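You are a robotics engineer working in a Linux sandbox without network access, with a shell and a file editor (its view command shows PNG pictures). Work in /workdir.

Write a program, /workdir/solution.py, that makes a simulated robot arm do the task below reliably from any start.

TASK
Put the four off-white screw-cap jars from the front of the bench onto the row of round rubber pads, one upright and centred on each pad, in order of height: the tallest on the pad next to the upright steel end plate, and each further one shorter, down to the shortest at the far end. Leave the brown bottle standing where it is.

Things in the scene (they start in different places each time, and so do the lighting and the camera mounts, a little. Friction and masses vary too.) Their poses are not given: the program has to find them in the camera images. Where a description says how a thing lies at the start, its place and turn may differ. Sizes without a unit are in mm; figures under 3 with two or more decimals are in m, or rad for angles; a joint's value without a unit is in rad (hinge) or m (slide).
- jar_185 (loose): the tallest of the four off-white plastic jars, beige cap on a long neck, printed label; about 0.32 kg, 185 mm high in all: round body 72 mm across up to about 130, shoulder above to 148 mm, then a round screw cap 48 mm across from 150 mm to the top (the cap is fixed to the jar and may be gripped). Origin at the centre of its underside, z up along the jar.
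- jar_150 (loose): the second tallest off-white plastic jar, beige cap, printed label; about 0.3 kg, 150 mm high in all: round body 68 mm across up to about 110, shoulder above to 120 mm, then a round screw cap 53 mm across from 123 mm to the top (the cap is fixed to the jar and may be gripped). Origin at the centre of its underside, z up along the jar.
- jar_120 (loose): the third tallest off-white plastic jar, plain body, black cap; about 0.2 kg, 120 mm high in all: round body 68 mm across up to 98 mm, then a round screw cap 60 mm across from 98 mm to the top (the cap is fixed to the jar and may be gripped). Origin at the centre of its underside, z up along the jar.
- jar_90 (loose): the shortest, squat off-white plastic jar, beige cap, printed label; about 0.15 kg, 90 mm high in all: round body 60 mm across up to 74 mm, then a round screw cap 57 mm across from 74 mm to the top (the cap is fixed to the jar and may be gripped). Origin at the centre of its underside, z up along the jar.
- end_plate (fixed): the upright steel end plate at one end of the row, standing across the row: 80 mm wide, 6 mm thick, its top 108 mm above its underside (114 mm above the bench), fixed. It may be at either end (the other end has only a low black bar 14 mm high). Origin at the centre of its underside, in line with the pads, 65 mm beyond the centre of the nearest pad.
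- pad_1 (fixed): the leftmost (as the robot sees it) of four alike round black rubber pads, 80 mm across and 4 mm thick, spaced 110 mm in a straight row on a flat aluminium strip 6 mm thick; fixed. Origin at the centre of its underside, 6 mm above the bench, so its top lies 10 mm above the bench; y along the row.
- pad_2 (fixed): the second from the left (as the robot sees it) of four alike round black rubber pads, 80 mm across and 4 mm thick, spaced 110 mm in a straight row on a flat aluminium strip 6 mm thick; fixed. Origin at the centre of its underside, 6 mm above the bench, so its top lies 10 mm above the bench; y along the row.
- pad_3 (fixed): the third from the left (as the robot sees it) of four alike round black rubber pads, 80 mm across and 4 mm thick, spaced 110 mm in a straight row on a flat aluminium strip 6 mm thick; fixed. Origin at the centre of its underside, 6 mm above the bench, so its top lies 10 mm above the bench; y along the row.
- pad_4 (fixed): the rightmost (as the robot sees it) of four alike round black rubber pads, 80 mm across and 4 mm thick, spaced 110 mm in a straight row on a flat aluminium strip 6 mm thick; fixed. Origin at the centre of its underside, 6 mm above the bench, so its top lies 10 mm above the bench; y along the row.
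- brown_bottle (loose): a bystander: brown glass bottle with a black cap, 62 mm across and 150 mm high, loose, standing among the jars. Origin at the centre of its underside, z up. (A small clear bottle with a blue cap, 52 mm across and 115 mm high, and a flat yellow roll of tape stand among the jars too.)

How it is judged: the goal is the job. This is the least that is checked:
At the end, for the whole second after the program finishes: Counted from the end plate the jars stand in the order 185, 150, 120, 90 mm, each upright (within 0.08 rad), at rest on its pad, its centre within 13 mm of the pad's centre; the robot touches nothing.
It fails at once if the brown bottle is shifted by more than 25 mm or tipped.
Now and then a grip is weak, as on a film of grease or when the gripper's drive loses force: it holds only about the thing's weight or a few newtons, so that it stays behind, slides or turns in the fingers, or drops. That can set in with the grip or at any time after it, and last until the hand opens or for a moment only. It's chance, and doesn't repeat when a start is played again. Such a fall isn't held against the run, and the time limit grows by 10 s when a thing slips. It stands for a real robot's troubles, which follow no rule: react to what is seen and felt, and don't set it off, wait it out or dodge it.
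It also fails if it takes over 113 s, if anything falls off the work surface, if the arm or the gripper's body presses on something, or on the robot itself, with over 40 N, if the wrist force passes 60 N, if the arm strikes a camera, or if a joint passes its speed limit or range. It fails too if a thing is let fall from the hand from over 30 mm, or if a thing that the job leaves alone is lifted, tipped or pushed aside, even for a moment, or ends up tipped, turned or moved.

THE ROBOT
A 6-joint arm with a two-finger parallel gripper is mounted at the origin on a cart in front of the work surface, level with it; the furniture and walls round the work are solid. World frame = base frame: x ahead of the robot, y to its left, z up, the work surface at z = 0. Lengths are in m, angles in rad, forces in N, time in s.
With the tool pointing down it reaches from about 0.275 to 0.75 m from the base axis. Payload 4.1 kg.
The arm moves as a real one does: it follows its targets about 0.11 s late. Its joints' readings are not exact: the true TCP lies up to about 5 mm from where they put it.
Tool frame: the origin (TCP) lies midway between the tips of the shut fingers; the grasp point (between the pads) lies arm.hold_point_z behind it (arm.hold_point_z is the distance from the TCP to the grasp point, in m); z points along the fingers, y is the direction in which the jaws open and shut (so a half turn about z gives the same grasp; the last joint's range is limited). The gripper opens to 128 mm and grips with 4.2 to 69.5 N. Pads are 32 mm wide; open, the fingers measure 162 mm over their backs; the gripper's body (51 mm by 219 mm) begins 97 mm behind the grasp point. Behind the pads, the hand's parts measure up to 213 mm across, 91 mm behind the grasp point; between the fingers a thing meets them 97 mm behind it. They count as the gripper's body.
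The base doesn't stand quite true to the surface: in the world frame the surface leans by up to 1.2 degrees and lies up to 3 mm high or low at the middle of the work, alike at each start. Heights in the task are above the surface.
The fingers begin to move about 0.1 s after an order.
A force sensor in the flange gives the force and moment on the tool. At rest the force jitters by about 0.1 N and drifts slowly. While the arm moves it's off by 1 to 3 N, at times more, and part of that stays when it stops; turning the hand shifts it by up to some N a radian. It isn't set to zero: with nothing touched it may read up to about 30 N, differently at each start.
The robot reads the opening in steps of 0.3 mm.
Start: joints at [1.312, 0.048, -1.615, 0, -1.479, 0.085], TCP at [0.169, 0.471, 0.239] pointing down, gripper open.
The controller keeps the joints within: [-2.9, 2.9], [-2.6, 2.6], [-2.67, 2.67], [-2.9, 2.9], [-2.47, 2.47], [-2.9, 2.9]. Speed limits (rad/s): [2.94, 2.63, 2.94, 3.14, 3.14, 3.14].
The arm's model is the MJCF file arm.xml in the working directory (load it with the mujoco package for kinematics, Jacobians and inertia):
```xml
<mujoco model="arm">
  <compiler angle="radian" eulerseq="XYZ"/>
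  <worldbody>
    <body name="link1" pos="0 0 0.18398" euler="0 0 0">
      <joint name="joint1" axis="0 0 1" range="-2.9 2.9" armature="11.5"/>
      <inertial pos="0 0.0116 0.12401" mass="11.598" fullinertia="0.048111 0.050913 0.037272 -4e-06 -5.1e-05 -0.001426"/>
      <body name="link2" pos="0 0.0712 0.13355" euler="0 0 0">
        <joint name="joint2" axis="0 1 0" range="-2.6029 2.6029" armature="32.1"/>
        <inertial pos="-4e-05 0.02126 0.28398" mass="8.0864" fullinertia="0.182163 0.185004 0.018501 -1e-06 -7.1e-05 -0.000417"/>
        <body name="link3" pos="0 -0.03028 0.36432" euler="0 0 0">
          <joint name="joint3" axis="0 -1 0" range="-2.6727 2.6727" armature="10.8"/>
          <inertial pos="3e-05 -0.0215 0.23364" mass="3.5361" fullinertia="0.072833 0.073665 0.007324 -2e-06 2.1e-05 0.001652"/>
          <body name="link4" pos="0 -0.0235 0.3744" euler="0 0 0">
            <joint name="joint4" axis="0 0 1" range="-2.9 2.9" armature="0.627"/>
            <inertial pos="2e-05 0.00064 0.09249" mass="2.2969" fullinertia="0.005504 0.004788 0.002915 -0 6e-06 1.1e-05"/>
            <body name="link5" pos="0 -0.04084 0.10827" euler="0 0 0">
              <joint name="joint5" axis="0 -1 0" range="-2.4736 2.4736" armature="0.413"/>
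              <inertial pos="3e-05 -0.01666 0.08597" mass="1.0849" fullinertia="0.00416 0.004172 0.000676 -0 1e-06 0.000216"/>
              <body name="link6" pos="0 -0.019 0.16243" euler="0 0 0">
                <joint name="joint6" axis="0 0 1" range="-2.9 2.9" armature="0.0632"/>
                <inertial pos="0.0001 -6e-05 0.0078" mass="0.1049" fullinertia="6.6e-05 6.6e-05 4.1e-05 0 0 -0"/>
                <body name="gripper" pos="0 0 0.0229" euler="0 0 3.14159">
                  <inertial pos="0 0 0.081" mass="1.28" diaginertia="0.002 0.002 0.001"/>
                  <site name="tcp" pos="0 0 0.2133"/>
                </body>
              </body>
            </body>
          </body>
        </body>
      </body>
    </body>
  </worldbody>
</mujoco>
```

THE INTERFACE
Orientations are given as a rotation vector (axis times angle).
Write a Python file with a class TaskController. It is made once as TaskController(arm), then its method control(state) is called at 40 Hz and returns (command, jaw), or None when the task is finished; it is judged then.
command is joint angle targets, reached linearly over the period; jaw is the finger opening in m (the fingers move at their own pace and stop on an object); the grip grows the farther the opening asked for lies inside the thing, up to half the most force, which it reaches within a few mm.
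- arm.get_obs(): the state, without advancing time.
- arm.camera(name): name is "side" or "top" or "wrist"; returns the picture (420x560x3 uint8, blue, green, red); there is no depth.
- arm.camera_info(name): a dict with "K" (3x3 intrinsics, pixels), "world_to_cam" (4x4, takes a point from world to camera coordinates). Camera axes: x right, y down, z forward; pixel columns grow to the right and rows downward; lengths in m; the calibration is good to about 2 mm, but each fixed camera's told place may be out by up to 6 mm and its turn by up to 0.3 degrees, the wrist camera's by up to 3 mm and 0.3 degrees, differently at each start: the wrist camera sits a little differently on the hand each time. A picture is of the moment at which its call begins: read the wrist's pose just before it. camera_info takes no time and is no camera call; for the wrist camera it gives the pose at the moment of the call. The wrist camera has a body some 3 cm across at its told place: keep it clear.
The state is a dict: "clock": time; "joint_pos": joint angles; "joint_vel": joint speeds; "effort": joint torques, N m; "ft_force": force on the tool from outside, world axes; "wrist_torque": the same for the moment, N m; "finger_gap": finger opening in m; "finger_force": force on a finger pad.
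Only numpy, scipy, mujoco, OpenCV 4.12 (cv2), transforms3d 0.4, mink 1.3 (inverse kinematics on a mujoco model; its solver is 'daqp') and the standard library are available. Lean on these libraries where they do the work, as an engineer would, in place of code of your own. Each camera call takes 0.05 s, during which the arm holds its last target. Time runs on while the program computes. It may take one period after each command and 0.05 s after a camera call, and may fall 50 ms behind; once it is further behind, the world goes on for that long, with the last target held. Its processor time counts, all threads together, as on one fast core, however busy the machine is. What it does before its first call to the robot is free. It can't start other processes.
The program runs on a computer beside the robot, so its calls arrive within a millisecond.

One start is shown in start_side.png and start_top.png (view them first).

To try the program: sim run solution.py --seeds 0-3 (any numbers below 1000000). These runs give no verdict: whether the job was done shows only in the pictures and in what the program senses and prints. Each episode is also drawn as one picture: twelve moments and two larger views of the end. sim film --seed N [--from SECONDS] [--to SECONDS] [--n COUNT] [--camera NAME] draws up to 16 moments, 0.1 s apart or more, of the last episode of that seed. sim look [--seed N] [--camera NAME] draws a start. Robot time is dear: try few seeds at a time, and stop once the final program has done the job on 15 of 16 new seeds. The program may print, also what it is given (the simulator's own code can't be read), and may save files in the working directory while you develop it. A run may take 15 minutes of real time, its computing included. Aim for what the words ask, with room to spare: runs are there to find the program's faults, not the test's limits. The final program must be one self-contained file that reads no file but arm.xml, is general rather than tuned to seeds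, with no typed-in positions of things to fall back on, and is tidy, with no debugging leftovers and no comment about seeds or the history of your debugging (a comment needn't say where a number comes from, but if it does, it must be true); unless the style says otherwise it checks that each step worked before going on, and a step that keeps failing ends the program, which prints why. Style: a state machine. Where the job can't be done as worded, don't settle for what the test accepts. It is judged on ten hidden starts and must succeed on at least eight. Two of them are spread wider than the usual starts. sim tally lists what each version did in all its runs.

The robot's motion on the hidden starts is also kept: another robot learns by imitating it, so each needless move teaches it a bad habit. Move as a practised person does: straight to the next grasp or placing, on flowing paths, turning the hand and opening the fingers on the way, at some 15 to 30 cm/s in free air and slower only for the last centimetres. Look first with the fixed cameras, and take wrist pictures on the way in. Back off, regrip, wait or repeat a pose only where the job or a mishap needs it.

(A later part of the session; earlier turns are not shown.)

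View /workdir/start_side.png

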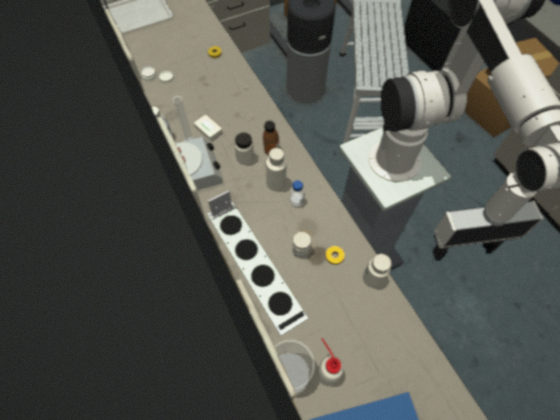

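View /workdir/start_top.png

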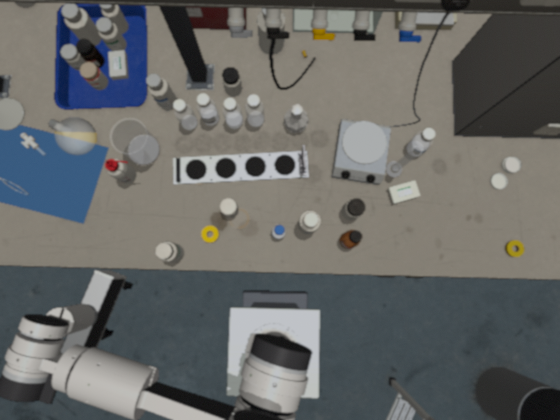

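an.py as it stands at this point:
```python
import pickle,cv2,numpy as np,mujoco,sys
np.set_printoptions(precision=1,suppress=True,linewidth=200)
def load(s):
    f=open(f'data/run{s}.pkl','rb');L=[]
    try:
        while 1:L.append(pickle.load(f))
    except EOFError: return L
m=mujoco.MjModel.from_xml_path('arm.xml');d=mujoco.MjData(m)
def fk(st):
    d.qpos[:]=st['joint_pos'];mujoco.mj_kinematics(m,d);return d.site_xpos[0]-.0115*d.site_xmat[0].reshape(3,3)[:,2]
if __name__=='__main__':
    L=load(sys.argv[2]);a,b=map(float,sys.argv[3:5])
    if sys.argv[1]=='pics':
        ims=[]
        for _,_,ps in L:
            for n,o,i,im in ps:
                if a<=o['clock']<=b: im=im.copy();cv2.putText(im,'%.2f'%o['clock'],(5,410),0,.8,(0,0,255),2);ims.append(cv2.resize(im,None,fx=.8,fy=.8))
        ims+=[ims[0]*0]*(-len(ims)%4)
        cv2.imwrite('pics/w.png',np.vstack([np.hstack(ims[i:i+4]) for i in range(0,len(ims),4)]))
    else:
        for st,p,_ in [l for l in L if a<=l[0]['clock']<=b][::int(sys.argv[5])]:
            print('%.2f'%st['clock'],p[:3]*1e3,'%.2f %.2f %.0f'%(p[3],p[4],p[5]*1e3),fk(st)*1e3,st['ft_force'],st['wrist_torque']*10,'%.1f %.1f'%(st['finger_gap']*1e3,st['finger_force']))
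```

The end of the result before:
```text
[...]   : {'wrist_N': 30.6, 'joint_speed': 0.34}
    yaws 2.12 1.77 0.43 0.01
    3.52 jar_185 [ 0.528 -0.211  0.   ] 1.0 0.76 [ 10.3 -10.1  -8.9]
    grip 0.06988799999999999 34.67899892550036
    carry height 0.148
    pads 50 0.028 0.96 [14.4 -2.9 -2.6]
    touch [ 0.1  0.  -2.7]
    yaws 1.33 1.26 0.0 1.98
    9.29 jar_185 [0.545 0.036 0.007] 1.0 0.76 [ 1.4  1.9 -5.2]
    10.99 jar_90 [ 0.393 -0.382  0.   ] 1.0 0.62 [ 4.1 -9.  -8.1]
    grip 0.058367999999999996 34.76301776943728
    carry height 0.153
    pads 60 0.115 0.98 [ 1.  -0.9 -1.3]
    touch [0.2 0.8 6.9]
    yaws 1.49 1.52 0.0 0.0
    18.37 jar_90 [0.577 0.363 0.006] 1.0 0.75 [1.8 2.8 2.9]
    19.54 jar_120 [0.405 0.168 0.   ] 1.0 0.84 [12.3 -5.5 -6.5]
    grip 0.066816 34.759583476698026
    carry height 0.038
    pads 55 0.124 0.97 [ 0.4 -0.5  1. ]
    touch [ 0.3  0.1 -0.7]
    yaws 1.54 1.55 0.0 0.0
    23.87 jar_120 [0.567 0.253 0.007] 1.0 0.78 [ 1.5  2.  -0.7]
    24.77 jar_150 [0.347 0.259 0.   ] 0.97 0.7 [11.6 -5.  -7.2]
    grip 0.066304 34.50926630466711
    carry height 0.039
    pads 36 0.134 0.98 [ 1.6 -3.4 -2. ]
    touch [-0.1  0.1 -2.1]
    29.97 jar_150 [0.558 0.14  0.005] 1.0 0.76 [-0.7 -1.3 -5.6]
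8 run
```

```bash
cd /workdir; python an.py log 10 23.3 24.5 1; python an.py log 4 16 21.6 8;python an.py pics 4 15 22.5; cp pics/w.png pics/w2.png; python an.py pics 10 21 99
```

View /workdir/pics/w.png

View /workdir/pics/w2.png

```text
23.32 [ 373.7 -422.3   85.7] 0.88 0.00 41 [ 373.9 -422.5   86.1] [ 2.2 10.8  6. ] [-4.2  0.2  1.4] 77.1 0.0
23.34 [ 373.7 -422.3   85.7] 0.88 0.00 41 [ 373.9 -422.5   86.1] [ 2.3 10.5  6. ] [-4.2  0.2  1.4] 71.9 0.0
23.37 [ 373.7 -422.3   85.7] 0.88 0.00 41 [ 374.  -422.6   86.2] [3.3 9.2 7.5] [-1.2  4.6  1.5] 66.8 5.9
23.39 [ 373.7 -422.3   85.7] 0.88 0.00 41 [ 374.  -422.6   86.2] [ 1.6 11.2  8.2] [-2.8  1.8  1.4] 66.3 34.8
23.42 [ 373.7 -422.3   85.7] 0.88 0.00 41 [ 374.  -422.6   86.2] [ 1.8 11.2  8.9] [-3.3  1.4  1.4] 66.3 34.7
23.44 [ 373.7 -422.3   85.7] 0.88 0.00 41 [ 374.  -422.6   86.2] [ 1.7 11.4  8.8] [-3.3  1.3  1.4] 66.3 34.7
23.47 [ 373.7 -422.3   85.8] 0.88 0.00 41 [ 374.  -422.6   86.2] [ 1.9 11.3  9.1] [-3.2  1.2  1.4] 66.3 34.7
23.49 [ 373.7 -422.3   85.9] 0.88 0.00 41 [ 374.  -422.6   86.2] [ 1.9 11.1  8.9] [-3.2  1.2  1.5] 66.3 34.7
23.52 [ 373.7 -422.3   86.1] 0.88 0.00 41 [ 374.  -422.6   86.2] [ 2.  11.2  8.8] [-3.2  1.2  1.4] 66.3 34.7
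23.54 [ 373.7 -422.3   86.4] 0.88 0.00 41 [ 374.  -422.6   86.2] [ 1.9 11.1  8.9] [-3.2  1.2  1.4] 66.3 34.7
23.57 [ 373.7 -422.3   86.9] 0.88 0.00 41 [ 374.  -422.6   86.1] [ 3.  10.9  7.2] [-4.7 -1.4  1.4] 66.6 26.0
23.59 [ 373.7 -422.3   87.6] 0.88 0.00 41 [ 374.  -422.6   86.1] [ 2.6 11.   6.1] [-5.  -0.8  1.4] 66.6 13.1
23.62 [ 373.7 -422.3   88.5] 0.88 0.00 41 [ 374.  -422.6   86.1] [ 2.5 10.7  6. ] [-5.1 -0.8  1.4] 66.8 10.2
23.64 [ 373.7 -422.3   89.7] 0.88 0.00 41 [ 374.  -422.6   86.2] [ 2.8 10.4  5.4] [-5.2 -0.9  1.4] 66.8 9.3
23.67 [ 373.7 -422.3   91. ] 0.88 0.00 41 [ 373.8 -422.4   86.3] [ 2.8 10.5  5.2] [-5.2 -1.   1.3] 66.8 9.0
23.69 [ 373.7 -422.3   92.7] 0.88 0.00 41 [ 373.6 -422.2   86.5] [ 3.2 11.6  4.9] [-5.  -0.7  1.5] 66.8 9.0
23.72 [ 373.7 -422.3   94.5] 0.88 0.00 41 [ 373.3 -421.9   86.8] [ 2.9 11.4  4.1] [-4.8 -0.5  1.5] 66.8 8.9
23.74 [ 373.7 -422.2   96.6] 0.88 0.00 41 [ 373.  -421.6   87.4] [ 2.5 10.5  4.3] [-4.4 -0.4  1.3] 66.6 8.9
23.77 [ 373.9 -422.2   98.9] 0.88 0.00 41 [ 372.8 -421.4   88.3] [ 2.5 11.3  4.6] [-4.5 -0.2  1.4] 66.6 8.9
23.79 [ 374.1 -422.1  101.3] 0.88 0.00 41 [ 372.6 -421.2   89.5] [ 2.6 11.1  4.5] [-4.6 -0.2  1.5] 66.3 8.9
23.82 [ 374.5 -421.9  103.8] 0.88 0.00 41 [ 372.5 -421.1   91. ] [ 1.7 11.   3.9] [-3.9 -0.   1.4] 66.0 8.9
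23.84 [ 375.2 -421.6  106.3] 0.88 0.00 41 [ 372.5 -421.1   92.9] [ 1.6 10.8  3.6] [-4.1  0.1  1.4] 66.0 8.9
23.87 [ 376.1 -421.1  108.8] 0.88 0.00 41 [ 372.6 -421.2   95. ] [ 1.5 10.9  4.3] [-3.8  0.7  1.2] 65.8 8.9
23.89 [ 377.3 -420.5  111.2] 0.88 0.00 41 [ 372.7 -421.3   97.5] [ 1.7 11.1  4.5] [-3.6  1.2  1.5] 65.8 8.9
23.92 [ 378.9 -419.8  113.6] 0.88 0.00 41 [ 373.  -421.5  100.2] [ 2.2 11.8  4.5] [-3.7  1.4  1.5] 65.8 8.9
23.94 [ 380.8 -418.8  115.8] 0.88 0.00 41 [ 373.5 -421.6  103. ] [ 1.1 12.4  4.5] [-4.1  1.4  1.3] 65.8 8.9
23.97 [ 383.2 -417.6  117.8] 0.88 0.00 41 [ 374.3 -421.6  105.9] [ 0.8 12.3  4.4] [-4.1  1.5  1.5] 65.5 8.9
23.99 [ 385.9 -416.2  119.7] 0.88 0.00 41 [ 375.4 -421.5  108.9] [ 1.2 10.3  5.4] [-4.   1.5  1. ] 64.8 8.7
24.02 [ 385.9 -416.2  119.7] 0.88 0.00 41 [ 376.8 -421.3  112. ] [-1.8 12.2 16.7] [0.4 5.9 1.5] 60.9 11.4
24.09 [ 385.9 -416.2  119.7] 0.88 0.00 41 [ 383.2 -419.6  120.2] [ 2.4 11.5  5.8] [-2.9  1.5  1.6] 52.2 8.1
24.12 [ 385.9 -416.2  119.7] 0.88 0.00 41 [ 385.6 -419.4  122.1] [ 3.  11.6  7.4] [-3.4  0.5  1.3] 52.5 8.6
24.14 [ 385.9 -416.2  119.7] 0.88 0.00 41 [ 387.4 -419.1  123.3] [4.1 9.9 3.8] [-6.2 -4.3  1.2] 52.0 35.0
24.17 [ 385.9 -416.2  119.7] 0.88 0.00 41 [ 388.6 -418.8  123.8] [ 4.6 10.8  4.4] [-3.9 -2.4  1.4] 52.0 34.7
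24.19 [ 385.9 -416.2  119.7] 0.88 0.00 41 [ 389.1 -418.4  123.8] [ 3.6 10.9  3.6] [-4.3 -1.6  1.4] 52.0 34.7
24.22 [ 385.9 -416.2  119.7] 0.88 0.00 41 [ 389.  -418.   123.4] [ 3.2 10.6  3.9] [-3.8 -1.   1.4] 52.0 34.7
24.24 [ 385.9 -416.2  119.7] 0.88 0.00 41 [ 388.6 -417.6  122.8] [-0.5  8.7 25.6] [-11.2   1.3   1.2] 52.0 34.5
24.27 [ 385.9 -416.2  119.7] 0.88 0.00 41 [ 388.4 -417.7  122.7] [ 1.1  7.8 48.2] [-13.8  -0.3   1.1] 52.0 34.3
24.29 [ 385.9 -416.2  119.7] 0.88 0.00 41 [ 388.1 -418.   122.6] [ 1.7  7.3 44.8] [-12.4  -2.3   1.1] 52.0 34.3
24.32 [ 385.9 -416.2  119.7] 0.88 0.00 41 [ 388.  -418.1  122.7] [ 2.2  8.5 37.1] [-10.2  -4.2   1.2] 52.0 34.4
24.39 [ 385.9 -416.2  119.7] 0.88 0.00 41 [ 387.9 -418.2  122.7] [ 2.6  9.4 32.4] [-8.7 -4.9  1.3] 52.0 34.4
24.42 [ 385.9 -416.2  119.7] 0.88 0.00 41 [ 387.9 -418.2  122.7] [ 2.3  9.7 32.3] [-8.7 -4.9  1.3] 52.0 34.4
24.44 [ 385.9 -416.2  119.7] 0.88 0.00 41 [ 387.9 -418.2  122.7] [ 2.4  9.7 32.4] [-8.6 -5.   1.3] 52.0 34.4
24.47 [ 385.9 -416.2  119.7] 0.88 0.00 41 [ 387.9 -418.2  122.7] [ 2.4  9.4 32.5] [-8.6 -5.   1.3] 52.0 34.4
24.49 [ 385.9 -416.2  119.7] 0.88 0.00 41 [ 387.9 -418.2  122.7] [ 2.6  9.5 32.5] [-8.6 -4.9  1.3] 52.0 34.4
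16.00 [ 343.4 -412.7   62.4] 1.03 0.00 92 [ 343.1 -411.1   71.4] [-7.4 -1.3 -2.5] [ 0.1  2.2 -0.8] 91.9 0.0
16.20 [ 343.4 -412.7   58.4] 1.03 0.00 92 [ 343.2 -412.2   59.9] [-8.4  0.  -2.9] [ 0.2  2.5 -0.9] 91.9 0.0
16.40 [ 343.4 -412.7   58.4] 1.03 0.00 45 [ 343.7 -413.    59.1] [-7.8 -0.7 -1.9] [-0.1  2.6 -0.9] 91.9 0.0
16.60 [ 343.4 -412.7   58.4] 1.03 0.00 45 [ 343.7 -413.    59.1] [-11.7   1.8  -1. ] [ 0.9  3.5 -0.9] 58.6 3.2
16.80 [ 343.4 -412.7   59.6] 1.03 0.00 45 [ 343.8 -413.1   59.1] [-8.  -0.6  5.1] [-0.   3.1 -0.9] 57.6 34.8
17.00 [ 343.6 -412.7   71.6] 1.03 0.00 45 [ 342.5 -411.7   60.7] [-7.7 -0.  -4.6] [ 0.2  2.5 -0.8] 57.6 34.7
17.20 [ 352.6 -408.7   92.4] 1.03 0.00 45 [ 343.9 -411.9   78.4] [-7.  -0.1 -3.1] [-0.2  2.8 -0.8] 57.6 34.7
17.40 [ 381.9 -394.6  110.4] 1.02 0.00 45 [ 362.1 -406.   102. ] [-7.7 -1.7 -4.2] [-0.4  3.2 -0.7] 57.6 34.7
17.60 [ 415.6 -373.2  128. ] 1.02 0.00 45 [ 396.1 -387.6  118. ] [-6.8 -0.4 -4.1] [ 0.   2.2 -0.9] 57.6 34.7
17.80 [ 444.4 -346.3  146.9] 1.02 0.00 45 [ 428.5 -363.6  135.2] [-7.1 -0.6 -2. ] [-0.1  2.1 -0.8] 57.6 34.7
18.00 [ 467.  -314.6  166.5] 1.01 0.00 45 [ 454.9 -334.6  153.8] [-6.4  0.2 -5.5] [-0.   2.1 -0.9] 57.6 34.7
18.20 [ 483.6 -278.3  182.3] 1.01 0.00 45 [ 475.4 -301.2  173.3] [-6.8 -1.4 -4.1] [-0.2  2.2 -0.9] 57.6 34.7
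18.40 [ 494.8 -237.1  186.3] 1.00 0.00 45 [ 491.  -263.5  186.5] [-8.7 -1.1 -2.9] [-0.1  2.1 -1. ] 57.6 34.7
18.60 [ 501.2 -193.7  184.5] 1.00 0.00 45 [ 499.3 -220.6  187. ] [-8.3 -0.  -3.8] [ 0.   2.2 -0.8] 57.6 34.7
18.80 [ 504.1 -149.9  182.4] 0.99 0.00 45 [ 503.7 -176.7  184.5] [-7.5 -1.5 -5.1] [ 0.1  2.1 -0.8] 57.6 34.7
19.00 [ 505.  -106.   180.3] 0.99 0.00 45 [ 505.6 -132.7  182.6] [-7.2 -0.1 -2.7] [ 0.   2.2 -0.9] 57.6 34.7
19.20 [505.4 -62.  178.3] 0.98 0.00 45 [506.1 -88.7 180.7] [-7.4 -1.4 -4.2] [-0.   2.3 -0.9] 57.6 34.7
19.40 [506.5 -18.1 176.2] 0.98 0.00 45 [506.4 -44.7 178.7] [-8.4 -0.3 -3.8] [ 0.2  2.4 -0.9] 57.6 34.7
19.60 [509.5  25.7 174.1] 0.98 0.00 45 [507.9  -0.8 177. ] [-8.  -1.7 -3. ] [ 0.1  2.3 -0.8] 57.6 34.7
19.80 [516.2  69.  171.9] 0.97 0.00 45 [511.4  42.9 174.8] [-8.9  0.4 -4.3] [ 0.1  2.6 -0.8] 57.6 34.7
20.00 [528.4 111.  169.7] 0.97 0.00 45 [519.8  86.  172.7] [-6.5 -1.5 -3.2] [-0.   2.6 -0.9] 57.6 34.7
20.20 [547.6 150.1 167.4] 0.96 0.00 45 [534.6 127.4 170.5] [-6.8 -0.5 -2.8] [ 0.1  2.8 -0.8] 57.6 34.7
20.40 [574.6 184.2 165.2] 0.96 0.00 45 [556.4 165.1 168.2] [-6.  -0.2 -4. ] [ 0.5  2.6 -0.8] 57.6 34.7
20.65 [607.1 211.2 161.4] 0.95 0.00 45 [590.2 200.2 164.1] [-7.5  0.6 -4.1] [ 0.5  1.8 -0.8] 57.6 34.7
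20.85 [635.5 227.9 142.3] 0.95 0.00 45 [619.  220.6 159.9] [-8.2 -1.2 -2.5] [ 0.4  2.  -0.9] 57.6 34.7
21.05 [656.3 237.3 108.2] 0.95 0.00 45 [645.2 234.5 131.8] [-7.5 -0.2 -4.9] [ 0.4  1.9 -0.9] 57.6 34.7
21.25 [666.4 241.7  83.6] 0.95 0.00 45 [660.7 241.2  96.5] [-7.9  1.  -3.4] [ 0.5  1.7 -0.8] 57.6 34.7
21.45 [667.4 242.1  78.8] 0.95 0.00 92 [666.  243.5  78.5] [-19.5   1.   55.5] [ 3.9 31.6 -0.1] 57.6 34.9
```

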